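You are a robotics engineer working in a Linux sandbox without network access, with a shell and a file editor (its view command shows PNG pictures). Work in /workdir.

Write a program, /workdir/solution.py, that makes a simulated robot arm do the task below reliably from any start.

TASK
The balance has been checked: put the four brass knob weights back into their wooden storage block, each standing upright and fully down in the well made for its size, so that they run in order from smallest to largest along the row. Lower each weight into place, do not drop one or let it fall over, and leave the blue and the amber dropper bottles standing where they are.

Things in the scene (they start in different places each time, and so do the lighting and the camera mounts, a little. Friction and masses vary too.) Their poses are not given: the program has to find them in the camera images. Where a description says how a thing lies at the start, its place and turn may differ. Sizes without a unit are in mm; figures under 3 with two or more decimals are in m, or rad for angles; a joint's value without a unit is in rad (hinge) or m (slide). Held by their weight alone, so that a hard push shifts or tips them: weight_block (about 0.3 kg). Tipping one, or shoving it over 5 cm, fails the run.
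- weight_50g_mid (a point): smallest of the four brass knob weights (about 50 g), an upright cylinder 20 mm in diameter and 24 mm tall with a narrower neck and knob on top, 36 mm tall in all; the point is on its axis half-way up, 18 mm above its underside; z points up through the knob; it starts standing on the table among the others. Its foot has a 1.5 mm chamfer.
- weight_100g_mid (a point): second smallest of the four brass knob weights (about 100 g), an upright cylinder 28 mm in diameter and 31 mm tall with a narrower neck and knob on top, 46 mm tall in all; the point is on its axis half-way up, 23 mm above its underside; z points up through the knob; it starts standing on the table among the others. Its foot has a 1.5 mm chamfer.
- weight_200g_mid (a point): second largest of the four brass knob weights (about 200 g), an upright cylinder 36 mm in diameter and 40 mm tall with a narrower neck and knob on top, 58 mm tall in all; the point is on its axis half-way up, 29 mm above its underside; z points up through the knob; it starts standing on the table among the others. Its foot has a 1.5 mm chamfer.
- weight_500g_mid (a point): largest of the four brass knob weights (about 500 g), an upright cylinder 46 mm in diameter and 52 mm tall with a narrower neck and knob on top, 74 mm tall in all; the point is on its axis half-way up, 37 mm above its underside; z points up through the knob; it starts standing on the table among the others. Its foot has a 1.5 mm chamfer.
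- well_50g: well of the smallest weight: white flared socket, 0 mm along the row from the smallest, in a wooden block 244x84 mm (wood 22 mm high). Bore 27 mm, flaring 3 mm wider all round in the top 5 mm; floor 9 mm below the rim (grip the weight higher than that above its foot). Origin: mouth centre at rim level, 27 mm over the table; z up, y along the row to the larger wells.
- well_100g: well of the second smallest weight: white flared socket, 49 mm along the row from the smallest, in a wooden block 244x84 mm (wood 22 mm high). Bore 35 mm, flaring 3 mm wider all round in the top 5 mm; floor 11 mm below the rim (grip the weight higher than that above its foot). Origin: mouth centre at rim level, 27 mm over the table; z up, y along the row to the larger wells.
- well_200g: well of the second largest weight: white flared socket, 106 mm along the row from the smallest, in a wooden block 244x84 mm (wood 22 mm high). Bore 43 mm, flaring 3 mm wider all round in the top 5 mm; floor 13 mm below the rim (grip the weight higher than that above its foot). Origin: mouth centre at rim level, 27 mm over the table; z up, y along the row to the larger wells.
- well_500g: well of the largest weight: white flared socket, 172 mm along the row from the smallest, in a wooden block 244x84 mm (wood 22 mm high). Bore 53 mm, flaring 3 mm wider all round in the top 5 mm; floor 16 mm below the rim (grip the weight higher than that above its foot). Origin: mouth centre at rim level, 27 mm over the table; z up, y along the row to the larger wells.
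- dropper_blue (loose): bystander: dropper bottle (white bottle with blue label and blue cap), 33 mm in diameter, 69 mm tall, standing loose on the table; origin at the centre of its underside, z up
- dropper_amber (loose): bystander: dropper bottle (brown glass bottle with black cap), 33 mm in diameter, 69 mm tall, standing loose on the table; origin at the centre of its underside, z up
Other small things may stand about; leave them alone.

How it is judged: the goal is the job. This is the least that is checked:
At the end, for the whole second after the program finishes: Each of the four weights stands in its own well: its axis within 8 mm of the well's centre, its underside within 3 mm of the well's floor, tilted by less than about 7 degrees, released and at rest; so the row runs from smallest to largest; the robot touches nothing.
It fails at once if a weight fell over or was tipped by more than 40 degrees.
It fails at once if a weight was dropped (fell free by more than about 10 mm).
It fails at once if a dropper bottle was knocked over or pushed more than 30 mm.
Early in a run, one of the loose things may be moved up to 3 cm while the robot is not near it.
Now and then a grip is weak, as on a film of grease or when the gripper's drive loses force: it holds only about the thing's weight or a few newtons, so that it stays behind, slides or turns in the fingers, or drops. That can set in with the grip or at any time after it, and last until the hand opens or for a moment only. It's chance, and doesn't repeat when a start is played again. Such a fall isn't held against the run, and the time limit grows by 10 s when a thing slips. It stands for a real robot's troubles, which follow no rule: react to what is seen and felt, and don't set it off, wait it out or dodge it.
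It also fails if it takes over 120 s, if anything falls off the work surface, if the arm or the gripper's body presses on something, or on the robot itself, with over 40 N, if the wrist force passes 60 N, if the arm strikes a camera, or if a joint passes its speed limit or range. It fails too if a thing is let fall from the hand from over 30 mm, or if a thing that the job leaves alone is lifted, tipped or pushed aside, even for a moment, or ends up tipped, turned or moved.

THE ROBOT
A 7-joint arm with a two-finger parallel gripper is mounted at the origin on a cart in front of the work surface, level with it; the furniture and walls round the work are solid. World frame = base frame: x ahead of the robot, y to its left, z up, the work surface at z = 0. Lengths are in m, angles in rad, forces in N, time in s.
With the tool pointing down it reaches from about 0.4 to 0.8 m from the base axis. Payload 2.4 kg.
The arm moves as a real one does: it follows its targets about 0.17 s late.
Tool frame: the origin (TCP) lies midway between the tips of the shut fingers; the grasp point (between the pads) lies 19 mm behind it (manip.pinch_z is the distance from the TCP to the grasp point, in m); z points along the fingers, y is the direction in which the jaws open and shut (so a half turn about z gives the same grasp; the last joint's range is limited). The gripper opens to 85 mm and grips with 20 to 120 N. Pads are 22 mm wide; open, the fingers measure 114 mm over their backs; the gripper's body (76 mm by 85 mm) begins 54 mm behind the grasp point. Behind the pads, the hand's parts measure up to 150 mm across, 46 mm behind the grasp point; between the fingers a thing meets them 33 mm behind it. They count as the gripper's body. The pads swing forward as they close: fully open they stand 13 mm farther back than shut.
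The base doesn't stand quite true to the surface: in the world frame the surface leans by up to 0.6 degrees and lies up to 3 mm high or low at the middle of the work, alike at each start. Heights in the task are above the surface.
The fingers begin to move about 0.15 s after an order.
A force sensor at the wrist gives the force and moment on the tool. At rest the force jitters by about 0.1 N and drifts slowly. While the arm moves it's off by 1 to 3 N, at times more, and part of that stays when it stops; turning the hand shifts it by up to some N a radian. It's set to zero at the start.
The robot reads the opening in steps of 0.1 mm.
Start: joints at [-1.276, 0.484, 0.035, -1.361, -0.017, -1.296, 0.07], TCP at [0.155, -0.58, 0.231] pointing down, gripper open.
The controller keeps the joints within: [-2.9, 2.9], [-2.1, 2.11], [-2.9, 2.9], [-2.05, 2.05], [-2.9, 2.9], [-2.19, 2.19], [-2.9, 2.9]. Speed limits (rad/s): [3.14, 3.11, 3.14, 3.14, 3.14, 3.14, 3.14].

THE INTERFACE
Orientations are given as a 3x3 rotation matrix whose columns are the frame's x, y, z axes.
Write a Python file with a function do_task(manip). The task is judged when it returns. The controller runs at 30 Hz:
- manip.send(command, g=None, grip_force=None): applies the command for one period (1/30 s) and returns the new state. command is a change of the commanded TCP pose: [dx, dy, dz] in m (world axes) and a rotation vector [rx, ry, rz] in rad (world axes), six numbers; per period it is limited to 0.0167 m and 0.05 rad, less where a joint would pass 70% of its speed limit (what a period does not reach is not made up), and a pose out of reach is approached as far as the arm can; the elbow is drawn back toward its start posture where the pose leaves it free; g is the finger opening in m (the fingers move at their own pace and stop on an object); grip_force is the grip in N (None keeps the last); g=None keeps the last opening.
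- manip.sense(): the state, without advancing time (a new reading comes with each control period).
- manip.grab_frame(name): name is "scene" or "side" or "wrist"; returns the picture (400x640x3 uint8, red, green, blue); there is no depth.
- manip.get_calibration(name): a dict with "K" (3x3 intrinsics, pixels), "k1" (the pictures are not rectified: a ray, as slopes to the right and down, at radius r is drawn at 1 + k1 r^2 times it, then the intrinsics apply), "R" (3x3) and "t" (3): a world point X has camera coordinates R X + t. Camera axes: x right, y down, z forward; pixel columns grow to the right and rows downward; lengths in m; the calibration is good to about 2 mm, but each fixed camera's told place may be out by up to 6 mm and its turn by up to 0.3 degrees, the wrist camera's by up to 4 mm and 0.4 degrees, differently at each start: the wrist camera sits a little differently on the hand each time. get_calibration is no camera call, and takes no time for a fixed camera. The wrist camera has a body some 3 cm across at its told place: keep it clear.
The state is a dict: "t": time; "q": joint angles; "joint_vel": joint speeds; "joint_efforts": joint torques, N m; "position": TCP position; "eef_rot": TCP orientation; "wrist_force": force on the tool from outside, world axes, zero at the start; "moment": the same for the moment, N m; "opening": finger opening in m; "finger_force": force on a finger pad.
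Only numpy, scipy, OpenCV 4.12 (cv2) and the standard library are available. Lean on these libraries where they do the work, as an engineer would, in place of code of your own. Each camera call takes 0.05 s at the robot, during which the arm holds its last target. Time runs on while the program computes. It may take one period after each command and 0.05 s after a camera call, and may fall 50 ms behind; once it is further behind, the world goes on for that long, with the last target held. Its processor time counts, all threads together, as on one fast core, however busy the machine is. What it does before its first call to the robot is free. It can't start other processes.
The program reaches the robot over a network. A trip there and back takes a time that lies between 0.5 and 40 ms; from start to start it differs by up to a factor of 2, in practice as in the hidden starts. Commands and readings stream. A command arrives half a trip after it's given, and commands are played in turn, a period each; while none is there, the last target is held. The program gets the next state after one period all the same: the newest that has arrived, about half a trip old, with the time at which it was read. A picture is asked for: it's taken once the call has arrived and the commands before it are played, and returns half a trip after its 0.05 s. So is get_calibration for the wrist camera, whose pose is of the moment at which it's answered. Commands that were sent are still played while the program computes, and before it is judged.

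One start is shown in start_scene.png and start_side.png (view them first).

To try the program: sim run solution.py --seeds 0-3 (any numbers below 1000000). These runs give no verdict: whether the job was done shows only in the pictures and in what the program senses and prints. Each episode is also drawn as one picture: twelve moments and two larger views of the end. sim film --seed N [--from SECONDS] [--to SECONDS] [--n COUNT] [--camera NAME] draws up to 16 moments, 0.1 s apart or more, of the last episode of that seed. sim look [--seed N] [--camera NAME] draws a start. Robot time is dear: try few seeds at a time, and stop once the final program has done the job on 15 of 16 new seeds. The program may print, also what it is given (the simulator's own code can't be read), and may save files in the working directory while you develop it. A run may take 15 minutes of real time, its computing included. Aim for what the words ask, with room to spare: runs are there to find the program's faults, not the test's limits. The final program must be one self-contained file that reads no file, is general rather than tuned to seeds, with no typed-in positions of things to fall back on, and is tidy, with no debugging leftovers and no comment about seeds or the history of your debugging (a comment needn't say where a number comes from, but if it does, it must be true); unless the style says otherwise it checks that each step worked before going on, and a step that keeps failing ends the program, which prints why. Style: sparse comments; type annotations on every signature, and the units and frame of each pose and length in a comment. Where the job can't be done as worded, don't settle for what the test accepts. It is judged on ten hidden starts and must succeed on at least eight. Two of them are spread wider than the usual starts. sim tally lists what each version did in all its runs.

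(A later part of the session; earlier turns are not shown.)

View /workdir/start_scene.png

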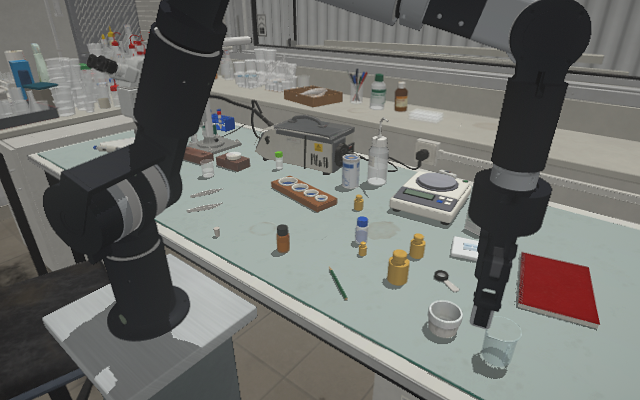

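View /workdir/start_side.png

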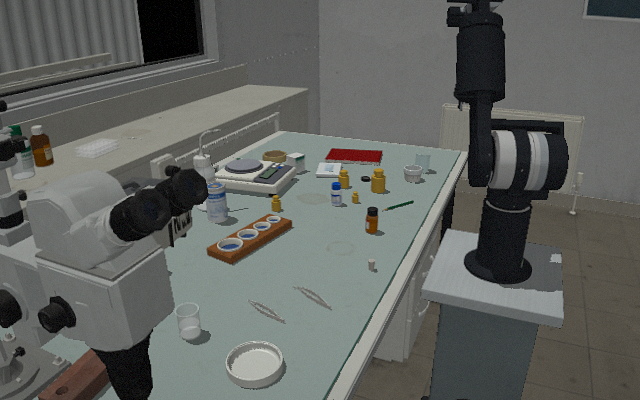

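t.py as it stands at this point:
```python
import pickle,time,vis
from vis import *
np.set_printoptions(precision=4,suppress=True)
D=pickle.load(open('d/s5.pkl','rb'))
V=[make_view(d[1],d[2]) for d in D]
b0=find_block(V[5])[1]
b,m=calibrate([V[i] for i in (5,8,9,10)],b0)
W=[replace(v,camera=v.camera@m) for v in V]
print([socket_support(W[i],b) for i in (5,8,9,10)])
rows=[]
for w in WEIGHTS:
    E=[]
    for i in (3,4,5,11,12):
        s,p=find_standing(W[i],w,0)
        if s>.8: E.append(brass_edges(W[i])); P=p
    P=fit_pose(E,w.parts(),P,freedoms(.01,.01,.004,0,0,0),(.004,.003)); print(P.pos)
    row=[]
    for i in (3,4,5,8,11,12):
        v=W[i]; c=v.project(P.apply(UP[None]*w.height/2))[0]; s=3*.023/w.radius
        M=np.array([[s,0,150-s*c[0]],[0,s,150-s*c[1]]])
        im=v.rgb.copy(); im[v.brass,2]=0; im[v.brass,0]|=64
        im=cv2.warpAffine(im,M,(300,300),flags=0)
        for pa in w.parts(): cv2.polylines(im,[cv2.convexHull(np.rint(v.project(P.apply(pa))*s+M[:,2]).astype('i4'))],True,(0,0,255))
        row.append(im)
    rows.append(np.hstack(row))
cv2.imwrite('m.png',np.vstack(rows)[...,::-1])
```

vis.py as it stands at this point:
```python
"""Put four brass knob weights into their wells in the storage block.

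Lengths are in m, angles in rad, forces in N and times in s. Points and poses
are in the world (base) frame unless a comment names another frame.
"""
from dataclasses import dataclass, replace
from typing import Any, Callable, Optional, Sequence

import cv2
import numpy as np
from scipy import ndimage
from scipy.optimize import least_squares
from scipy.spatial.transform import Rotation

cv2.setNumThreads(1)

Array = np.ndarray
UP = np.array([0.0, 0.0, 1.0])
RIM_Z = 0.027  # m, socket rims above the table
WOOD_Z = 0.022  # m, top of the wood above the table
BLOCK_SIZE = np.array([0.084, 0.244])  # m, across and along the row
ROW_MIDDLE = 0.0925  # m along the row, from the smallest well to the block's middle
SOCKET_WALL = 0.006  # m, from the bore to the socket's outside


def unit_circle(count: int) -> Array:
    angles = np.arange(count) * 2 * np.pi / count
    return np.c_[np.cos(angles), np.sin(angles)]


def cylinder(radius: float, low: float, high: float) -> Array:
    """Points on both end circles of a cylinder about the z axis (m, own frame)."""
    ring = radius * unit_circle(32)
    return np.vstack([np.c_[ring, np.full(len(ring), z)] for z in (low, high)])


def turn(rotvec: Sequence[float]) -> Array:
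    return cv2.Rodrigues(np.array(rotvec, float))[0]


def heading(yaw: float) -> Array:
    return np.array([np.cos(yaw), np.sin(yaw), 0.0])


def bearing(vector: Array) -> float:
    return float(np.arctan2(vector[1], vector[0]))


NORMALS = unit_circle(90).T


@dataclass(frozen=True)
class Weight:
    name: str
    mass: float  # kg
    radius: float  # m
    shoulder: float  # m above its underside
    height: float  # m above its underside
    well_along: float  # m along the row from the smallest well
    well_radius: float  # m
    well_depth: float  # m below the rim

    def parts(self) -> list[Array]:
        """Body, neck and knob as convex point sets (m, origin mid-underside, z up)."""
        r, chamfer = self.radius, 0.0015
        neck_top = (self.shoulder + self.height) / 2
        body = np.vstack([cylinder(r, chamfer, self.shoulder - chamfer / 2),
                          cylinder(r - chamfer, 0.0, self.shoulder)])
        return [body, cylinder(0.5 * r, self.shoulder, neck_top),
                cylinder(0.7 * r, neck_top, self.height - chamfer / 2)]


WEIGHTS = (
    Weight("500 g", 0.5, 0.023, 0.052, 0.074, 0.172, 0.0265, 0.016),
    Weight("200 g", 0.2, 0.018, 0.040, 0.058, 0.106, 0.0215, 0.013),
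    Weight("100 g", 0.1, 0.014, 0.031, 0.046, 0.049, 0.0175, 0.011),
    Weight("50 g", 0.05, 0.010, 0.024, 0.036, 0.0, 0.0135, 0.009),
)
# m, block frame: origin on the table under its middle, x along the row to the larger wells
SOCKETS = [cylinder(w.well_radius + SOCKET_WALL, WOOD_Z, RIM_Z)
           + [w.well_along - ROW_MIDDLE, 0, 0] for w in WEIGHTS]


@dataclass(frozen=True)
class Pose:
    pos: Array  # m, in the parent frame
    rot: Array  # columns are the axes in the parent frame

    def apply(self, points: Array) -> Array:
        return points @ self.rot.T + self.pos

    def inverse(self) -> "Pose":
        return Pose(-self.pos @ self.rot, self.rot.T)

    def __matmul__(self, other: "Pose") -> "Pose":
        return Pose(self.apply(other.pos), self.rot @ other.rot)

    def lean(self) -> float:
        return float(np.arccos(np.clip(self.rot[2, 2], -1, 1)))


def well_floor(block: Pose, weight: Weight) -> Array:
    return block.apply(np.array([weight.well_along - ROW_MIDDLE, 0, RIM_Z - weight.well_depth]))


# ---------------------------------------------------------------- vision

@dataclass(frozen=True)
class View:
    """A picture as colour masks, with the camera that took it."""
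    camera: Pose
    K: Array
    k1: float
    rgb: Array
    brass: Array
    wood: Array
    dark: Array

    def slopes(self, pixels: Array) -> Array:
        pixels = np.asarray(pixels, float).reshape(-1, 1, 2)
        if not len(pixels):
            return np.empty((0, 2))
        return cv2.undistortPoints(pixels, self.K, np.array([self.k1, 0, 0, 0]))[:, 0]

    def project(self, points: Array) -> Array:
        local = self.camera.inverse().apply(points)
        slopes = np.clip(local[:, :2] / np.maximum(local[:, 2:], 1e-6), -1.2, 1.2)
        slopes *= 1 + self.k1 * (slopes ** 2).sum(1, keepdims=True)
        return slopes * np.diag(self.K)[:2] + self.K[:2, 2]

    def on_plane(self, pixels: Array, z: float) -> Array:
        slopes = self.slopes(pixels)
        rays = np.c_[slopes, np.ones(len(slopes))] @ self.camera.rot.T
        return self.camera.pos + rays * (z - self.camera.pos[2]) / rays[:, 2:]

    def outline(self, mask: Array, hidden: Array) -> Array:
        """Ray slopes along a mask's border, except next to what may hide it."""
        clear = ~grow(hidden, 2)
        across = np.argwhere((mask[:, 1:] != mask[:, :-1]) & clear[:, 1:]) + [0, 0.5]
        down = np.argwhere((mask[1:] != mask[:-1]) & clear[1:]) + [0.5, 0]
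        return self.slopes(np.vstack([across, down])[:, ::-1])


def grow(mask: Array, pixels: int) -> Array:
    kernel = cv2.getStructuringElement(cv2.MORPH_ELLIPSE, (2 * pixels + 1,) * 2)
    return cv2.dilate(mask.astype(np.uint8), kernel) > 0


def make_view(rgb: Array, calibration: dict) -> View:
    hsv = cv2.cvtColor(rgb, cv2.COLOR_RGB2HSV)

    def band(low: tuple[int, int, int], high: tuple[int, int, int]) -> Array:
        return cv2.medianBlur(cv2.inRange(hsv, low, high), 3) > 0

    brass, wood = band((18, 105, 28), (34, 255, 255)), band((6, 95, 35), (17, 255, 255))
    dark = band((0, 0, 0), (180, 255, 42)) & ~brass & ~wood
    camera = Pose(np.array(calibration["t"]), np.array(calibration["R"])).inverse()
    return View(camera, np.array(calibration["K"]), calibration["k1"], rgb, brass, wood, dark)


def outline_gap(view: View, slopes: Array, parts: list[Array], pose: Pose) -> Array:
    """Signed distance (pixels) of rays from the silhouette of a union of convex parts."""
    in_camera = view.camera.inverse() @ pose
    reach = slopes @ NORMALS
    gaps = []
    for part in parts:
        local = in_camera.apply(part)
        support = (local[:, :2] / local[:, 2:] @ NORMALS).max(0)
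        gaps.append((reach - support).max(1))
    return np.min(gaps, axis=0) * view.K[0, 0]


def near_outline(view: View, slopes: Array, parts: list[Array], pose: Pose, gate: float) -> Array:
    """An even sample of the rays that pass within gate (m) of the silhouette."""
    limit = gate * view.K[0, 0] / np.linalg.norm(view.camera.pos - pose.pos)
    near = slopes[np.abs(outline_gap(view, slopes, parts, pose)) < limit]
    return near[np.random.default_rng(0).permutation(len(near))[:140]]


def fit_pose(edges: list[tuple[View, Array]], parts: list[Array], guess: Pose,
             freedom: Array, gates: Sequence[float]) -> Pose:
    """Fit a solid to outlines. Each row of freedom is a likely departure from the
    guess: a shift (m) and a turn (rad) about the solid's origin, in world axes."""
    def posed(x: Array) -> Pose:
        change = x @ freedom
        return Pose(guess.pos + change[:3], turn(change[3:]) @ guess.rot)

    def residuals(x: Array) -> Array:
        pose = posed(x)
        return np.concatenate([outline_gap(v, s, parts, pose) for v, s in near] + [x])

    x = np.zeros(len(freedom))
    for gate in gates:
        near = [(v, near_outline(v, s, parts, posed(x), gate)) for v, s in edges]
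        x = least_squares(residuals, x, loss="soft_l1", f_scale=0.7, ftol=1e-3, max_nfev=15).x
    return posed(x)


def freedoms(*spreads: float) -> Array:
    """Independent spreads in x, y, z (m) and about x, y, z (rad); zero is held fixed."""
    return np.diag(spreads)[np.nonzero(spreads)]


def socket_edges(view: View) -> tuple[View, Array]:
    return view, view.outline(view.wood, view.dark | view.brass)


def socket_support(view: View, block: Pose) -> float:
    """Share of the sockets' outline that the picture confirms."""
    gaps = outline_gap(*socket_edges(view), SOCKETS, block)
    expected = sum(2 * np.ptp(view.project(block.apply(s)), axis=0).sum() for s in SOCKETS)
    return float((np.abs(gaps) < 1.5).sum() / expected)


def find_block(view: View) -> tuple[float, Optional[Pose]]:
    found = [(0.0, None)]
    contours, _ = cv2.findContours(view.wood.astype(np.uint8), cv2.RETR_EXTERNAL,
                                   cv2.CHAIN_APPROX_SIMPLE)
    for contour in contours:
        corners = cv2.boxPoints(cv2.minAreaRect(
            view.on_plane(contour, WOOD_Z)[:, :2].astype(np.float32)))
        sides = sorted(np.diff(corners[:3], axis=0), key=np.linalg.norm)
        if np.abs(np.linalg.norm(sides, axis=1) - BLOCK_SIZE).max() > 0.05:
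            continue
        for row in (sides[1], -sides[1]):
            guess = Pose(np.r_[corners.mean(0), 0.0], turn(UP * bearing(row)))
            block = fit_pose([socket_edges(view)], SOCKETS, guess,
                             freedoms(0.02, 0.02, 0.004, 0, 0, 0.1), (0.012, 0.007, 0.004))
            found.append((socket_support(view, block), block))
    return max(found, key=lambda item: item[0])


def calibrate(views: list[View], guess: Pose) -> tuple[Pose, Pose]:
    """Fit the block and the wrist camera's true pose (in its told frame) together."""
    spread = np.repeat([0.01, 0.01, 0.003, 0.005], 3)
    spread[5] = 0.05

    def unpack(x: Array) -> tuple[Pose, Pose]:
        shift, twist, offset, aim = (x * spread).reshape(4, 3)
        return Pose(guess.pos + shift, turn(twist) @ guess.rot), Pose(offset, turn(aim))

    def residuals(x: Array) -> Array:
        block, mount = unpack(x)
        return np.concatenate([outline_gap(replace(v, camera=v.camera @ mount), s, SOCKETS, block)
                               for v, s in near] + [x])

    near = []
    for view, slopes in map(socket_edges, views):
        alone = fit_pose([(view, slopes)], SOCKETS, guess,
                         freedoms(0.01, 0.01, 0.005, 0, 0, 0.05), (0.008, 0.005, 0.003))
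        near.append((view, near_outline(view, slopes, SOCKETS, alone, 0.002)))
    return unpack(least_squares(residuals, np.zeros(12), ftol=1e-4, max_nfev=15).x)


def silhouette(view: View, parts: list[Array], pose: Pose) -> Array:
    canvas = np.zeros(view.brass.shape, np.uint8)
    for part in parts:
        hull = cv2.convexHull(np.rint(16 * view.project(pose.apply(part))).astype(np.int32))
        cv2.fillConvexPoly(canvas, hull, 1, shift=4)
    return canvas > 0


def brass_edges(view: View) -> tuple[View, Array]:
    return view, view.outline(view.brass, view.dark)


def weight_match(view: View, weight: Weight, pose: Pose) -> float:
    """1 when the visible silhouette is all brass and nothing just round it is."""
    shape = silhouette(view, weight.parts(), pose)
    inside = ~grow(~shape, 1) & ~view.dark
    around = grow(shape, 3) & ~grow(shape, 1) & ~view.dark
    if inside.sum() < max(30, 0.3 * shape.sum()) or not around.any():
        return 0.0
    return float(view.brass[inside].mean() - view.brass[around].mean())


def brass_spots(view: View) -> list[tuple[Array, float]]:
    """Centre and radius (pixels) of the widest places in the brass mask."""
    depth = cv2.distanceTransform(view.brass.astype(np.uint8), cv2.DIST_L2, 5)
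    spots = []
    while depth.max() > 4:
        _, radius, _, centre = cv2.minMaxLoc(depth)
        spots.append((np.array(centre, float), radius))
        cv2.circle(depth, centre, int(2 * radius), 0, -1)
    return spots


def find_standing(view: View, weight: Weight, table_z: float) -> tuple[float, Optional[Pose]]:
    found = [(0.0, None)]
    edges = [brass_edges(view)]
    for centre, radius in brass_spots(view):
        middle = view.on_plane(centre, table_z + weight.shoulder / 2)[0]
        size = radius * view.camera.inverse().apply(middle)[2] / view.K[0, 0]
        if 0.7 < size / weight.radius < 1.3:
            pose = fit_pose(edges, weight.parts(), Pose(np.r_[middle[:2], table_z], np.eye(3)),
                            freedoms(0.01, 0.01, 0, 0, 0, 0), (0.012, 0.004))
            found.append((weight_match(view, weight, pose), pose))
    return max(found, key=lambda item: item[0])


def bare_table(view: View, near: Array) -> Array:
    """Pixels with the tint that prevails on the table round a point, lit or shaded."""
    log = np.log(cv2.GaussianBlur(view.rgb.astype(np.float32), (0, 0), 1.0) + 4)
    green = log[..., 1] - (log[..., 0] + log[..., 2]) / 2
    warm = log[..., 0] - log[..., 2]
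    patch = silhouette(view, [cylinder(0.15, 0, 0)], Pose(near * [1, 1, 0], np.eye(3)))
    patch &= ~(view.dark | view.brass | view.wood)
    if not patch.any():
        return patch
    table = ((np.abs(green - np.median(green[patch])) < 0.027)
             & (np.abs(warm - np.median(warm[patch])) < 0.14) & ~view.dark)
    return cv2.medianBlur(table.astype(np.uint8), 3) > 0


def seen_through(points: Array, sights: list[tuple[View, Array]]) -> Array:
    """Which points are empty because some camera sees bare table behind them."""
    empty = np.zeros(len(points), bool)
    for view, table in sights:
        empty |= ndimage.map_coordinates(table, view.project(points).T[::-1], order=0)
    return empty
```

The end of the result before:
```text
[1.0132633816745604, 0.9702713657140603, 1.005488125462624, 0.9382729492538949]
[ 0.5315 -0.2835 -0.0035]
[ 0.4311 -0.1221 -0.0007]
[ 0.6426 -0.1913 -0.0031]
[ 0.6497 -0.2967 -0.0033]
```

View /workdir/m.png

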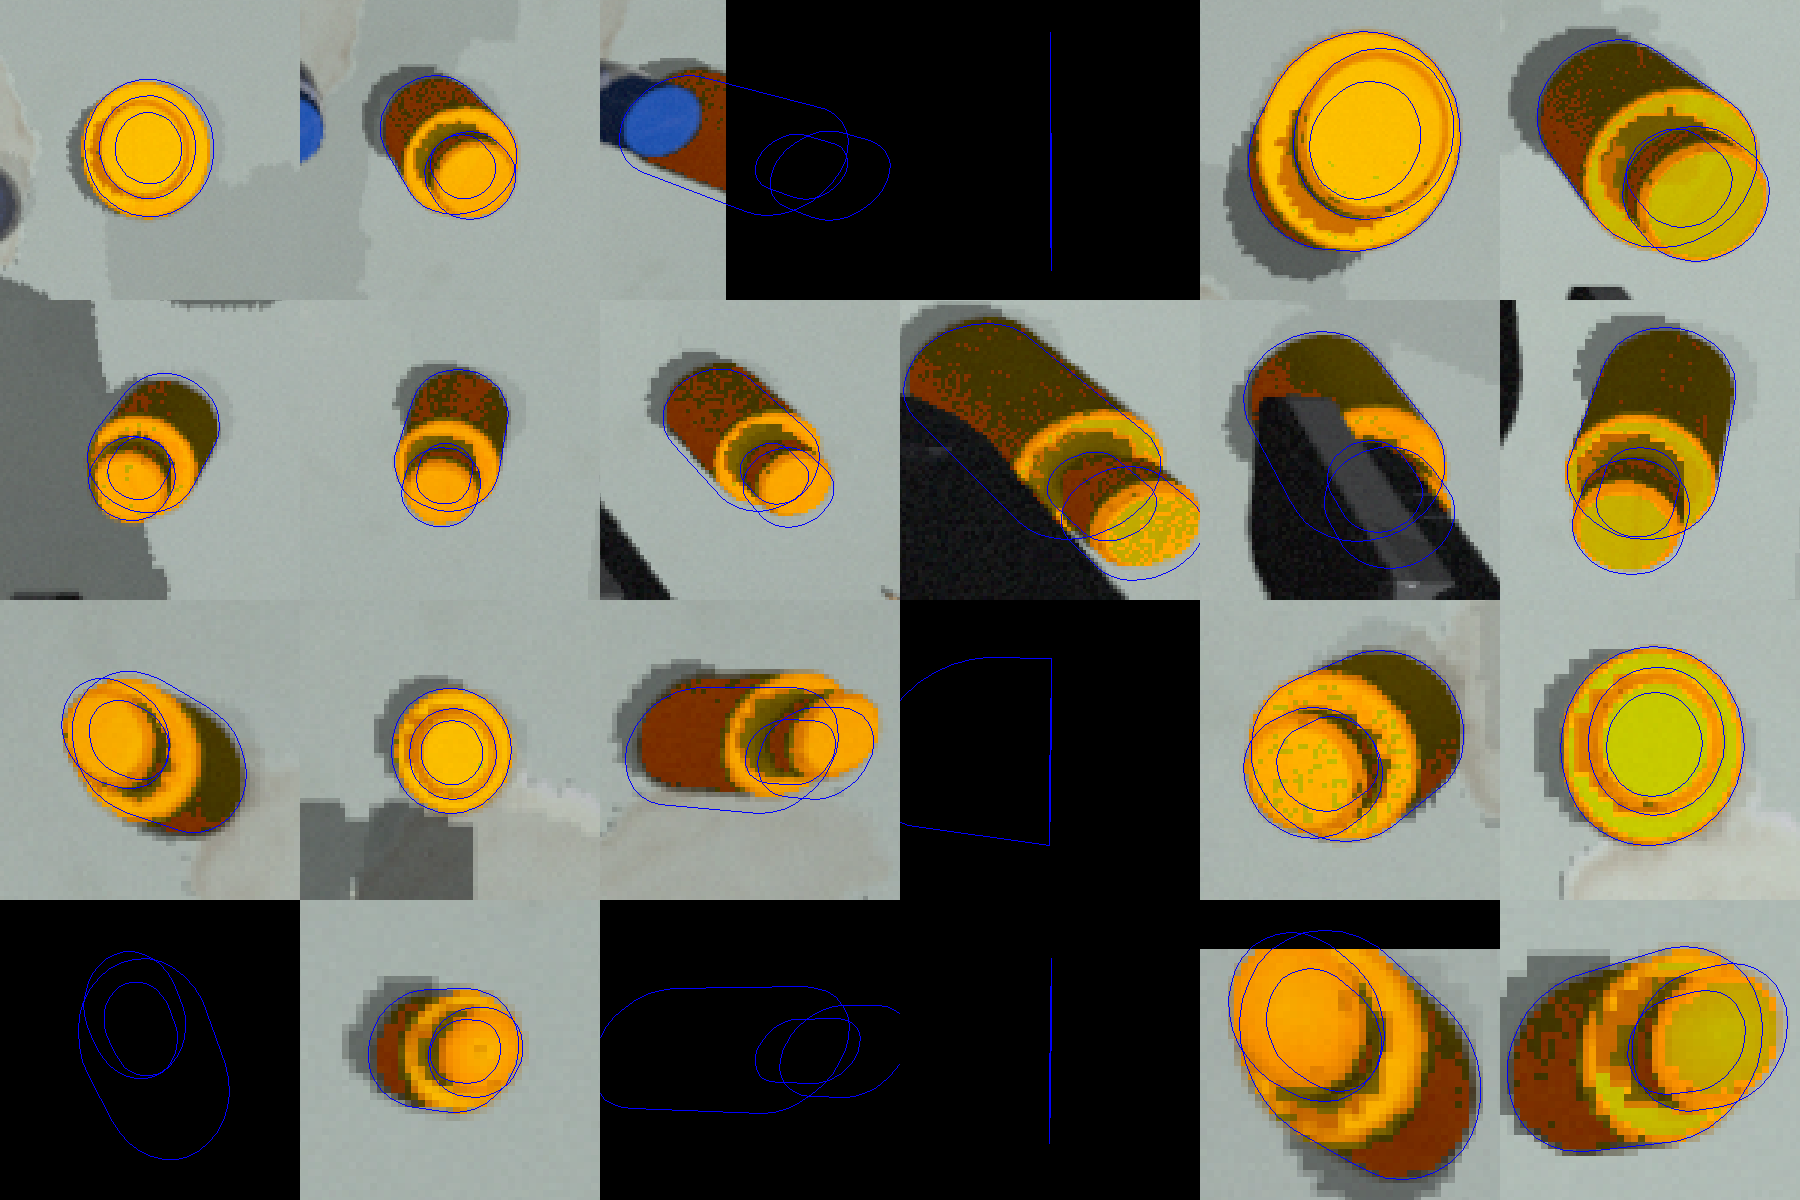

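```bash
cd /workdir; cat > t.py <<'E'
import pickle,time,vis
from vis import *
np.set_printoptions(precision=4,suppress=True,linewidth=150)
D=pickle.load(open('d/s5.pkl','rb'))
V=[make_view(d[1],d[2]) for d in D]
b0=find_block(V[5])[1]
b,m=calibrate([V[i] for i in (5,8,9,10)],b0)
W=[replace(v,camera=v.camera@m) for v in V]
O=[];PP=[]
for k,w in enumerate(WEIGHTS):
    for i in (3,4,5,11,12):
        s,p=find_standing(W[i],w,0)
        if s>.8: O.append((k,i,near_outline(*brass_edges(W[i]),w.parts(),p,.003))); P=p
    PP.append(P.pos)
B=[(i,near_outline(*socket_edges(W[i]),SOCKETS,b,.003)) for i in (4,5,8,9,10)]
def f(x,on):
    x=x*sc
    e=x[24:]*on
    M=Pose(x[:3],turn(x[3:6])); bb=Pose(b.pos+x[6:9],turn(x[9:12])@b.rot); r=[]
    g=lambda s:s*(1+e[0]+e[1]*(s**2).sum(1,keepdims=True))+e[2:4]
    for i,s in B: r.append(outline_gap(replace(V[i],camera=V[i].camera@M),g(s),SOCKETS,bb)-e[4])
    for k,i,s in O:
        w=WEIGHTS[k];pa=replace(w,shoulder=w.shoulder+e[8]).parts(); pa[2]=cylinder((.7+e[6])*w.radius,(w.shoulder+w.height)/2,w.height+e[7])
        r.append(outline_gap(replace(V[i],camera=V[i].camera@M),g(s),pa,Pose(PP[k]+x[12+3*k:15+3*k],np.eye(3)))-e[5])
    return np.concatenate(r+[x/sc*.3])
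sc=np.r_[[.005]*24,.01,.02,.01,.01,1,1,.1,.003,.003]
for on in ([0,0,0,0,1,1,1,1,1],[1,0,0,0,1,1,1,1,1],[1]*9):
    r=least_squares(f,np.zeros(33),args=(np.array(on),),loss='soft_l1',max_nfev=25);x=r.x*sc
    print(r.fun.std(),'\n',x[:6],b.pos+x[6:9],x[14:24:3],'\n',x[24:])
E
OMP_NUM_THREADS=1 python3 t.py
```

```text
0.3606158850964572 
 [-0.0009  0.0029 -0.0019 -0.0014 -0.0023  0.0121] [0.6114 0.1889 0.0001] [0.0021 0.0023 0.001  0.0007] 
 [-0.     -0.      0.     -0.      0.2346 -0.5274 -0.0182 -0.0024  0.0003]
0.3593417371377807 
 [-0.0009  0.0028 -0.0012 -0.0018 -0.0023  0.0121] [0.6114 0.1889 0.0001] [0.0021 0.0025 0.0011 0.0007] 
 [ 0.0023 -0.     -0.     -0.      0.2267 -0.5281 -0.0163 -0.0025  0.0002]
0.34961016558227487 
 [-0.001   0.003  -0.002  -0.0045 -0.0027  0.0126] [0.6113 0.1889 0.0002] [0.0018 0.002  0.0009 0.0006] 
 [-0.0018  0.0047  0.0005 -0.0034  0.1917 -0.5372 -0.0211 -0.002   0.0004]
```

```bash
cd /workdir; python3 - <<'E'
s=open('vis.py').read()
s=s.replace("r, chamfer = self.radius, 0.0015","r, chamfer = self.radius - MASK_SHRINK, 0.0015")
s=s.replace("cylinder(0.7 * r, neck_top, self.height - chamfer / 2)","cylinder(0.68 * r, neck_top, self.height - 2 * chamfer)")
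s=s.replace("SOCKET_WALL = 0.006  # m, from the bore to the socket's outside","SOCKET_WALL = 0.0062  # m, from the bore to the socket's outside as the wood mask shows it\nMASK_SHRINK = 0.0004  # m by which the brass mask falls short of a weight's edge")
open('vis.py','w').write(s)
E
cat > act.py <<'E'


# ---------------------------------------------------------------- clearance

def hand_boxes(opening: float) -> Array:
    """The hand as boxes (m, tool frame): centre x, half x, half y, start behind the TCP."""
    half = opening / 2
    return np.array([[0, 0.012, half + 0.015, 0.0],
                     [0, 0.020, half + 0.030, 0.033],
                     [0, 0.020, 0.075, 0.055],
                     [0, 0.040, 0.045, 0.072],
                     [0.07, 0.032, 0.022, 0.120],
                     [0, 0.060, 0.060, 0.150]])


def side_gaps(tops: Array, boxes: Array, tcp: Array, yaw: float) -> Array:
    """Horizontal distance (m) from each obstacle top to each box of the upright hand."""
    local = ((tops - tcp) @ turn(UP * yaw))[:, None]
    return np.hypot(np.maximum(np.abs(local[..., 0] - boxes[:, 0]) - boxes[:, 1], 0),
                    np.maximum(np.abs(local[..., 1]) - boxes[:, 2], 0))


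def crowding(tops: Array, opening: float, tcp: Array, yaw: float) -> float:
    """A cost that grows steeply as obstacles come within 3 cm of the hand."""
    boxes = hand_boxes(opening)
    in_the_way = tops[:, 2:] + 0.005 > tcp[2] + boxes[:, 3]
    closeness = np.maximum(1 - side_gaps(tops, boxes, tcp, yaw) / 0.03, 0) * in_the_way
    return float((closeness.max(1) ** 3).sum())


def along(knots: Array, shares: Array) -> Array:
    """Points of the quadratic Bezier curve with three given knots."""
    s = shares[:, None]
    return (1 - s) ** 2 * knots[0] + 2 * s * (1 - s) * knots[1] + s ** 2 * knots[2]


def plan_route(tops: Array, boxes: Array, start: Array, goal: Array,
               yaws: tuple[float, float]) -> tuple[Array, float]:
    """Bow (m) and TCP height (m) of a short route that passes beside things, not over them."""
    shares = np.linspace(0, 1, 24)
    bows = np.vstack([np.zeros((1, 2))] + [r * unit_circle(8) for r in (0.1, 0.2, 0.3)])
    routes = []
    for bow in np.c_[bows, np.zeros(len(bows))]:
        path = along(np.array([start, (start + goal) / 2 + bow, goal]), shares)
        reach = np.linalg.norm(path[:, :2], axis=1)
        ends = reach[[0, -1]]
        if reach.min() < min(0.42, *ends) and bow.any() or reach.max() > max(0.76, *ends):
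            continue
        height = goal[2]
        for point, yaw in zip(path, np.interp(shares, [0, 1], yaws)):
            close = tops[np.abs(tops[:, :2] - point[:2]).max(1) < 0.12]
            below = side_gaps(close, boxes, point, yaw) < 0.014
            height = (close[:, 2:] + 0.012 - boxes[:, 3])[below].max(initial=height)
        length = np.linalg.norm(np.diff(path, axis=0), axis=1).sum()
        routes.append((length + 6 * height + 0.1 * np.linalg.norm(bow), bow, height))
    return min(routes, key=lambda route: route[0])[1:]


# ---------------------------------------------------------------- motion

class Setback(Exception):
    """A step did not work."""


def hand_rot(yaw: float, tilt: Array) -> Array:
    """Tool pointing down with its x axis at yaw, then turned by tilt (world rotation vector)."""
    return turn(tilt) @ turn(UP * yaw) @ np.diag([1.0, -1.0, -1.0])


class Arm:
    def __init__(self, manip: Any) -> None:
        self.manip = manip
        self.state = manip.sense()
        self.pos = self.state["position"].copy()  # m, the TCP's target
        self.rot = self.state["eef_rot"].copy()
        self.yaw = bearing(self.rot[:, 0])
        self.tilt = NO_TILT
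        self.mount = Pose(np.zeros(3), np.eye(3))  # true wrist camera in its told frame

    @property
    def tool(self) -> Pose:
        return Pose(self.state["position"], self.state["eef_rot"])

    def step(self, pos: Array, rot: Array, trim: Array = np.zeros(3)) -> None:
        """Command a TCP pose for one period; trim (m) offsets the arm's standing error."""
        twist = Rotation.from_matrix(rot @ self.rot.T).as_rotvec()
        self.state = self.manip.send(np.r_[pos - self.pos + trim, twist])
        self.pos, self.rot = pos, rot

    def wait(self, periods: int) -> None:
        for _ in range(periods):
            self.step(self.pos, self.rot)

    def move(self, pos: Array, yaw: Optional[float] = None, tilt: Optional[Array] = None,
             speed: float = 0.42, bow: Array = np.zeros(3),
             stop: Optional[Callable[[], bool]] = None) -> bool:
        """Move smoothly at up to speed (m/s); False if stop() cut the move short."""
        start = np.r_[self.yaw, self.tilt]
        change = np.r_[self.yaw if yaw is None else yaw,
                       self.tilt if tilt is None else tilt] - start
        knots = np.array([self.pos, (self.pos + pos) / 2 + bow, pos])
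        length = 2 * np.linalg.norm(np.diff(knots, axis=0), axis=1).max()
        cruise = int(max(length / speed, np.linalg.norm(change) / 1.3) * RATE) + 1
        pace = np.convolve(np.ones(cruise), np.hanning(14)[1:-1])
        shares = np.cumsum(pace) / pace.sum()
        for share, point in zip(shares, along(knots, shares)):
            if stop and stop():
                return False
            angles = start + share * change
            self.yaw, self.tilt = angles[0], angles[1:]
            self.step(point, hand_rot(self.yaw, self.tilt))
        return True

    def rise(self, z: float) -> None:
        if self.pos[2] < z - 0.001:
            self.move(np.r_[self.pos[:2], z], speed=0.3)

    def settle(self) -> None:
        self.wait(5)
        for _ in range(20):
            if np.abs(self.state["joint_vel"]).max() < 0.015:
                break
            self.wait(1)

    def home_in(self) -> None:
        """Take out the arm's standing error."""
        for _ in range(3):
            self.settle()
            error = self.pos - self.tool.pos
            size = np.linalg.norm(error)
            self.step(self.pos, self.rot, error * min(1, 0.012 / size))
            if size < 0.003:
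                return
        raise Setback("the arm does not reach its target")

    def jaws(self, opening: float, wait: bool = True) -> None:
        self.state = self.manip.send(np.zeros(6), opening, GRIP_FORCE)
        if wait:
            self.wait(7)
            for _ in range(15):
                before = self.state["opening"]
                self.wait(2)
                if abs(self.state["opening"] - before) < 0.0002:
                    break

    def force(self) -> Array:
        readings = []
        for _ in range(3):
            self.wait(1)
            readings.append(self.state["wrist_force"])
        return np.mean(readings, axis=0)

    def lower(self, z: float, slow_from: float, limit: float) -> bool:
        """Go straight down to TCP height z, creeping below slow_from; True, and
        stopped there, if something pushes back with limit (N) on the way."""
        rest = self.force()[2]
        speed, idle = 0.0, 0
        while idle < 6:
            if self.state["wrist_force"][2] - rest > limit:
                self.step(np.r_[self.pos[:2], min(self.tool.pos[2], self.pos[2] + 0.016)], self.rot)
                return True
            speed = min(speed + 0.015, np.clip(5 * (self.pos[2] - slow_from), 0.012, 0.09))
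            idle += self.pos[2] <= z
            self.step(np.r_[self.pos[:2], max(z, self.pos[2] - speed / RATE)], self.rot,
                      0.06 * (self.pos - self.tool.pos) * [1, 1, 0])
        return False

    def snap(self, name: str) -> View:
        rgb = self.manip.grab_frame(name)
        view = make_view(rgb, self.manip.get_calibration(name))
        return replace(view, camera=view.camera @ self.mount) if name == "wrist" else view

    def look_at(self, point: Array, yaw: float, distance: float, tilt: Array = NO_TILT) -> View:
        """Take a wrist picture of a point, with the TCP distance (m) short of it."""
        pos = point - hand_rot(yaw, tilt) @ [0.04, 0, distance]
        reach = np.linalg.norm(pos[:2])
        pos[:2] *= np.clip(reach, 0.38, 0.74) / reach
        self.rise(TRAVEL_Z)
        self.move(pos, yaw, tilt)
        self.settle()
        return self.snap("wrist")


# ---------------------------------------------------------------- the job

def grip_height(weight: Weight) -> float:
    """TCP above the weight's underside (m): tips clear of the rim, palm clear of the knob."""
    return max(weight.well_depth + 0.004, weight.height - 0.046)


class Job:
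    def __init__(self, manip: Any) -> None:
        self.arm = Arm(manip)
        self.block: Optional[Pose] = None
        self.last_seen: dict[Weight, Array] = {}  # m, mid-underside
        self.seated: list[Weight] = []
        self.sights: list[tuple[View, Array]] = []  # views with their bare-table masks

    def remember(self, view: View, near: Array) -> None:
        self.sights.append((view, bare_table(view, near)))

    def sweep(self) -> list[View]:
        """Wrist pictures that cover the table within reach."""
        return [self.arm.look_at(0.65 * heading(angle), angle / 2, 0.32) for angle in (-0.3, 0.2)]

    def note_weights(self, views: list[View], weights: Sequence[Weight]) -> None:
        for weight in weights:
            match, pose = max((find_standing(v, weight, self.block.pos[2]) for v in views),
                              key=lambda item: item[0])
            if match > 0.5:
                self.last_seen[weight] = pose.pos

    def survey(self) -> None:
        """Find the block and the weights, and calibrate the wrist camera on the block."""
        arm = self.arm
        views = self.sweep()
        support, block = max(map(find_block, views), key=lambda item: item[0])
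        if support < 0.4:
            raise Setback("the storage block was not found")
        outward = bearing(block.pos)
        for side in (1, -1):
            yaw = outward + 0.9 * side
            views.append(arm.look_at(block.pos, yaw, 0.2, -0.3 * side * heading(outward)))
        self.block, correction = calibrate(views, block)
        views = [replace(v, camera=v.camera @ correction) for v in views]
        if min(socket_support(v, self.block) for v in views[-2:]) < 0.5:
            raise Setback("the pictures of the block disagree")
        arm.mount = arm.mount @ correction
        for view in views:
            self.remember(view, view.on_plane(view.K[:2, 2], 0)[0])
        self.note_weights(views[:2], WEIGHTS)

    def track_block(self, view: View) -> None:
        if socket_support(view, self.block) > 0.25 / (1 + len(self.seated)):
            gates = (0.003,)
        else:
            gates = (0.03, 0.015, 0.006, 0.003)
        block = fit_pose([socket_edges(view)], SOCKETS, self.block,
                         freedoms(0.005, 0.005, 0, 0, 0, 0.03), gates)
        if socket_support(view, block) < 0.15:
            raise Setback("the block is not where it was")
        self.block = block

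    def obstacles(self, weight: Weight, foot: Array, fresh: int) -> Array:
        """Tops (m) of all that may stand round a weight and on its way to the block.
        Loose things can have moved, so their heights are judged on fresh sights only."""
        ends = np.array([foot, self.block.pos])[:, :2]
        axes = [np.arange(a - 0.2, b + 0.2, 0.008) for a, b in zip(ends.min(0), ends.max(0))]
        cells = np.stack(np.meshgrid(*axes, [0.0]), -1).reshape(-1, 3)
        in_block = np.abs(self.block.inverse().apply(cells)[:, 1::-1]) - BLOCK_SIZE / 2
        known = [cells[in_block.max(1) < 0] + UP * RIM_Z]
        known += [well_floor(self.block, w) + cylinder(r, z, z)[:32:2] for w in self.seated
                  for r, z in ((w.radius, w.shoulder), (0.7 * w.radius, w.height))]
        cells = cells[(in_block.max(1) > 0.02)
                      & (np.linalg.norm((cells - foot)[:, :2], axis=1) > weight.radius + 0.012)]
        standing = np.arange(len(cells))
        for z in np.arange(0.008, 0.24, 0.012):
            sights = self.sights[-fresh:] if z < 0.075 else self.sights
            points = np.c_[cells[standing, :2], np.full(len(standing), z)]
            standing = standing[~seen_through(points, sights)]
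            cells[standing, 2] = z + 0.008
        return np.vstack(known + [cells[cells[:, 2] > 0]])

    def best_yaw(self, yaws: Array, tops: Array, opening: float, tcp: Array) -> float:
        tops = tops[np.abs(tops[:, :2] - tcp[:2]).max(1) < 0.14]
        yaws = yaws[np.abs(yaws - bearing(tcp)) < WRIST_TURN]
        return min(yaws, key=lambda yaw: crowding(tops, opening, tcp, yaw)
                   + 0.1 * abs(yaw - self.arm.yaw) + 0.1 * abs(yaw - bearing(tcp)))

    def locate(self, weight: Weight) -> tuple[View, Pose]:
        if weight not in self.last_seen:
            self.note_weights(self.sweep(), [weight])
        if weight not in self.last_seen:
            raise Setback("it is nowhere to be seen")
        spot = self.last_seen.pop(weight)
        yaw = np.clip(self.arm.yaw, bearing(spot) - 0.8, bearing(spot) + 0.8)
        view = self.arm.look_at(spot * [1, 1, 0], yaw, 0.19)
        match, pose = find_standing(view, weight, self.block.pos[2])
        if match < 0.75:
            raise Setback("it is not standing where it was last seen")
        self.last_seen[weight] = pose.pos
        return view, pose

    def holding(self, weight: Weight) -> bool:
        return abs(self.arm.state["opening"] - 2 * weight.radius) < 0.003

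    def pick(self, weight: Weight, view: View, pose: Pose, tops: Array) -> Pose:
        """Grip a standing weight by its body; returns its pose in the tool frame."""
        arm = self.arm
        opening = 2 * weight.radius + 0.02
        tcp = pose.pos + UP * grip_height(weight)
        yaw = self.best_yaw(arm.yaw + np.arange(-32, 33) * 0.1, tops, opening, tcp)
        arm.move(np.r_[tcp[:2], HOVER_Z], yaw)
        arm.home_in()
        close_up = arm.snap("wrist")
        pose = fit_pose([brass_edges(view), brass_edges(close_up)], weight.parts(), pose,
                        freedoms(0.005, 0.005, 0.001, 0, 0, 0), (0.005, 0.002))
        if weight_match(close_up, weight, pose) < 0.75:
            raise Setback("two pictures of it disagree")
        tcp = pose.pos + UP * grip_height(weight)
        arm.jaws(opening, wait=False)
        arm.move(np.r_[tcp[:2], pose.pos[2] + max(weight.height + 0.01, 0.07)])
        if arm.lower(tcp[2], tcp[2] - 0.006, 6.0):
            raise Setback("the fingers met something on the way down")
        arm.jaws(0.0)
        if not self.holding(weight):
            raise Setback("the fingers did not close on it")
        return arm.tool.inverse() @ pose

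    def check_grip(self, weight: Weight, held: Pose) -> tuple[View, Pose]:
        """Look how the weight has slid or turned in the fingers (poses in the tool frame)."""
        view, tool = self.arm.snap("wrist"), self.arm.tool
        guess = tool @ held
        x, y, z = tool.rot.T
        pivot = tool.pos - 0.008 * z
        freedom = np.array([np.r_[0.005 * z, 0, 0, 0], np.r_[0.0002 * x, 0, 0, 0],
                            0.03 * np.r_[np.cross(y, guess.pos - pivot), y]])
        pose = fit_pose([brass_edges(view)], weight.parts(), guess, freedom, (0.008, 0.004, 0.002))
        self.last_seen[weight] = pose.pos
        if not self.holding(weight):
            raise Setback("it slipped from the fingers")
        return view, tool.inverse() @ pose

    def carry(self, weight: Weight, held: Pose, tops: Array) -> None:
        arm = self.arm
        hang = weight.shoulder  # m below the TCP, should it slide to the fingertips
        goal = well_floor(self.block, weight) + UP * (weight.well_depth + hang + 0.004)
        row = bearing(self.block.rot[:, 0])
        yaw = self.best_yaw(row + np.pi * np.arange(-1, 2), tops, 2 * weight.radius + RELEASE_GAP,
                            well_floor(self.block, weight) + UP * grip_height(weight))
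        boxes = np.vstack([hand_boxes(2 * weight.radius),
                           [0, weight.radius, weight.radius, 0.008 - hang]])
        bow, goal[2] = plan_route(tops, boxes, arm.pos, goal, (arm.yaw, yaw))

        def slipped() -> bool:
            return not self.holding(weight)

        if not (arm.move(np.r_[arm.pos[:2], goal[2]], speed=0.15, stop=slipped)
                and arm.move(goal, yaw, speed=0.35, bow=bow, stop=slipped)):
            self.last_seen[weight] = arm.tool.pos
            raise Setback("it slipped from the fingers")

    def insert(self, weight: Weight, held: Pose) -> None:
        arm = self.arm
        arm.home_in()
        view, held = self.check_grip(weight, held)
        self.track_block(view)
        floor = well_floor(self.block, weight)
        tcp = floor - arm.rot @ held.pos
        arm.move(tcp + UP * (weight.well_depth + 0.006), speed=0.1)
        touched = arm.lower(tcp[2] - 0.005, tcp[2] + 0.004, 2.0)
        arm.wait(3)
        if not touched or arm.tool.pos[2] - tcp[2] > 0.004:
            raise Setback("it did not come down on the floor of its well")
        self.release(weight)

    def release(self, weight: Weight) -> None:
        self.arm.jaws(2 * weight.radius + RELEASE_GAP)
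        self.arm.rise(TRAVEL_Z)
        self.arm.jaws(FULL_OPENING, wait=False)

    def is_seated(self, view: View, weight: Weight) -> bool:
        home = Pose(well_floor(self.block, weight), np.eye(3))
        pose = fit_pose([brass_edges(view)], weight.parts(), home,
                        freedoms(0.004, 0.004, 0, 0, 0, 0), (0.006, 0.003))
        return weight_match(view, weight, pose) > 0.75 and np.linalg.norm(pose.pos - home.pos) < 0.005

    def put_away(self, weight: Weight) -> None:
        arm = self.arm
        view, pose = self.locate(weight)
        for sight in (view, arm.snap("scene"), arm.snap("side")):
            self.remember(sight, pose.pos)
        tops = self.obstacles(weight, pose.pos, 3)
        try:
            held = self.pick(weight, view, pose, tops)
            self.carry(weight, held, tops)
            self.insert(weight, held)
        except Setback:
            self.release(weight)
            raise
        arm.settle()
        if not self.is_seated(arm.snap("wrist"), weight):
            raise Setback("it is not seen standing in its well")
        self.seated.append(weight)


def persist(label: str, step: Callable[[], None]) -> bool:
    for _ in range(ATTEMPTS):
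        try:
            step()
            return True
        except Setback as setback:
            print(f"{label}: {setback}")
    print(f"Stopping: {label} failed {ATTEMPTS} times.")
    return False


def do_task(manip: Any) -> None:
    job = Job(manip)
    if not persist("survey", job.survey):
        return
    for weight in WEIGHTS:
        if not persist(f"{weight.name} weight", lambda: job.put_away(weight)):
            return
    print("All four weights stand in their wells.")
E
python3 - <<'E'
s=open('/workdir/vis.py').read()
s=s.replace("""a weight's edge
""","""a weight's edge

RATE = 30  # control periods per second
NO_TILT = np.zeros(3)
TRAVEL_Z = 0.14  # m, TCP height for moves with an empty hand
HOVER_Z = 0.11  # m, TCP height for the last look before a grip
WRIST_TURN = 2.4  # rad, largest yaw from the arm's own heading
FULL_OPENING = 0.085  # m
RELEASE_GAP = 0.014  # m, opening beyond a weight's diameter when letting go
GRIP_FORCE = 60.0  # N
ATTEMPTS = 4
""")
s=s.replace("""    return cv2.medianBlur(table.astype(np.uint8), 3) > 0
""","""    return ~grow(cv2.medianBlur(table.astype(np.uint8), 5) == 0, 3)
""")
open('/workdir/vis.py','w').write(s)
E
cat > wrap.py <<'E'

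import pickle, zlib, functools
np.set_printoptions(precision=4,suppress=True,linewidth=170)
class Rec:
    def __init__(s,m): s.m=m; s.S=[]; s.F=[]; s.E=[]; s.pinch_z=m.pinch_z; s.t=0
    def sense(s): return s.m.sense()
    def send(s,c,g=None,f=None):
        r=s.m.send(c,g,f); s.S.append((np.array(c),g,r)); s.t=r['t']; return r
    def grab_frame(s,n): s.im=s.m.grab_frame(n); return s.im
    def get_calibration(s,n):
        k=s.m.get_calibration(n); s.F.append((n,s.im,k,s.t)); return k
def _log(o,n,fmt):
    f=o[n] if isinstance(o,dict) else getattr(o,n)
    def g(*a,**k):
        r=f(*a,**k); t=fmt(a,r)
        if t: REC.E.append(f'{REC.t:6.1f} {n} {t}')
        return r
    o.__setitem__(n,g) if isinstance(o,dict) else setattr(o,n,g)
G=globals(); TOPS=[]
_log(G,'calibrate',lambda a,r:f'block {r[0].pos} {r[0].rot[:2,2]} {bearing(r[0].rot[:,0]):.2f} mount {r[1].pos} {cv2.Rodrigues(r[1].rot)[0].T}')
_log(G,'plan_route',lambda a,r:TOPS.append((a,r)) or f'{r} yaws {np.array(a[4])}')
_log(Job,'locate',lambda a,r:f'{a[1].name} {r[1].pos} lean {r[1].lean():.2f}')
_log(Job,'best_yaw',lambda a,r:f'{r:.2f} crowd {crowding(a[2],a[3],a[4],r):.2f}')
_log(Job,'pick',lambda a,r:f'held {r.pos} at {(a[0].arm.tool@r).pos} open {a[0].arm.state["opening"]:.4f}')
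_log(Job,'check_grip',lambda a,r:f'held {r[1].pos} lean {r[1].rot[0,2]:.3f} match {weight_match(r[0],a[1],a[0].arm.tool@r[1]):.2f}')
_log(Job,'track_block',lambda a,r:f'{a[0].block.pos} sup {socket_support(a[1],a[0].block):.2f}')
_log(Arm,'lower',lambda a,r:f'{r} above goal {1e3*(a[0].tool.pos[2]-a[1]):.1f}')
_do=do_task
def do_task(m):
    global REC
    REC=Rec(m); TOPS.clear()
    try: _do(REC)
    finally:
        n='d/r%04x'%(zlib.crc32(REC.F[0][1].tobytes())&0xffff); print(n)
        open(n+'.txt','w').write('\n'.join(REC.E)+'\n')
        pickle.dump((REC.F,REC.S,TOPS),open(n+'.pkl','wb'))
E
echo 'cat vis.py act.py > solution.py; cat solution.py wrap.py > dev.py' > mk.sh; sh mk.sh; sim run dev.py --seeds 1-2; tail -n 60 d/*.txt
```

```text
seed 1: ran (27.37 s, 0.54 s of it while the program computed)
  peaks (forces smoothed over 0.04 s; joint_speed as a share of its limit): {'wrist_N': 1.54, 'joint_speed': 0.32}
  printed:
    500 g weight: it is nowhere to be seen
    500 g weight: it is nowhere to be seen
    500 g weight: it is nowhere to be seen
    500 g weight: it is nowhere to be seen
    Stopping: 500 g weight failed 4 times.
    d/rf9a0
seed 2: ran (76.69 s, 0.83 s of it while the program computed)
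  peaks (forces smoothed over 0.04 s; joint_speed as a share of its limit): {'wrist_N': 18.66, 'joint_speed': 0.38}
  printed:
    50 g weight: the fingers did not close on it
    All four weights stand in their wells.
    d/rbe03
seed 1 drawn, picture: /workdir/pics/film_7_1.png
seed 2 drawn, picture: /workdir/pics/film_7_2.png
2 run
==> d/rbe03.txt <==
   9.7 calibrate block [ 0.5562  0.2159 -0.0013] [ 0.0041 -0.0044] -0.99 mount [ 0.0007 -0.0034  0.0003] [[-0.0016 -0.0074  0.0116]]
  12.1 locate 500 g [ 0.4869 -0.1937 -0.0013] lean 0.00
  12.1 best_yaw -0.53 crowd 0.00
  15.5 lower False above goal 0.7
  15.9 pick held [-0.0004  0.0003  0.0285] at [ 0.4868 -0.1939 -0.0003] open 0.0443
  15.9 best_yaw -0.99 crowd 0.00
  15.9 plan_route (array([0., 0., 0.]), np.float64(0.08299999999999999)) yaws [-0.5324 -0.9914]
  18.9 check_grip held [0.     0.0003 0.0284] lean -0.008 match 0.98
  18.9 track_block [ 0.5558  0.2158 -0.0013] sup 0.27
  20.9 lower True above goal 5.0
  24.9 locate 200 g [ 0.5612 -0.352  -0.0013] lean 0.00
  24.9 best_yaw -0.99 crowd 0.00
  28.2 lower False above goal 0.3
  28.6 pick held [-0.0006  0.0002  0.0171] at [ 0.5609 -0.3521 -0.0009] open 0.0342
  28.6 best_yaw -0.99 crowd 51.04
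  28.6 plan_route (array([-0.2,  0. ,  0. ]), np.float64(0.07318441725176912)) yaws [-0.9914 -0.9919]
  32.6 check_grip held [0.0001 0.0002 0.0173] lean -0.030 match 0.99
  32.6 track_block [ 0.5558  0.216  -0.0013] sup 0.56
  34.6 lower True above goal 4.1
  38.4 locate 100 g [ 0.5617 -0.1815 -0.0013] lean 0.00
  38.4 best_yaw -2.09 crowd 0.82
  42.3 lower False above goal 1.1
  42.7 pick held [-0.      0.0002  0.015 ] at [ 0.5617 -0.1818 -0.0003] open 0.0257
  42.7 best_yaw -0.99 crowd 49.89
  42.7 plan_route (array([-0.2121, -0.2121,  0.    ]), np.float64(0.08757327428428807)) yaws [-2.0919 -0.9909]
  47.5 check_grip held [0.0006 0.0002 0.0155] lean -0.028 match 1.00
  47.5 track_block [ 0.5559  0.216  -0.0013] sup 0.62
  49.6 lower True above goal 4.3
  53.3 locate 50 g [ 0.6896 -0.1196 -0.0013] lean 0.00
  53.3 best_yaw 1.73 crowd 0.54
  58.6 lower False above goal 0.8
  62.4 locate 50 g [ 0.69   -0.1202 -0.0013] lean 0.00
  62.4 best_yaw 1.73 crowd 0.51
  66.4 lower False above goal 1.0
  66.8 pick held [-0.      0.0002  0.0131] at [ 0.6902 -0.1201 -0.0014] open 0.0170
  66.8 best_yaw 2.15 crowd 47.16
  66.8 plan_route (array([-0.2121,  0.2121,  0.    ]), np.float64(0.055)) yaws [1.7284 2.1504]
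  71.8 check_grip held [-0.      0.0002  0.0138] lean 0.002 match 0.58
  71.8 track_block [ 0.5565  0.216  -0.0013] sup 0.16
  73.6 lower True above goal 4.1

==> d/rf9a0.txt <==
   9.7 calibrate block [ 0.607   0.1304 -0.0004] [0.0044 0.0007] -1.89 mount [ 0.0034 -0.0011  0.0004] [[ 0.0007 -0.0033  0.0178]]
```

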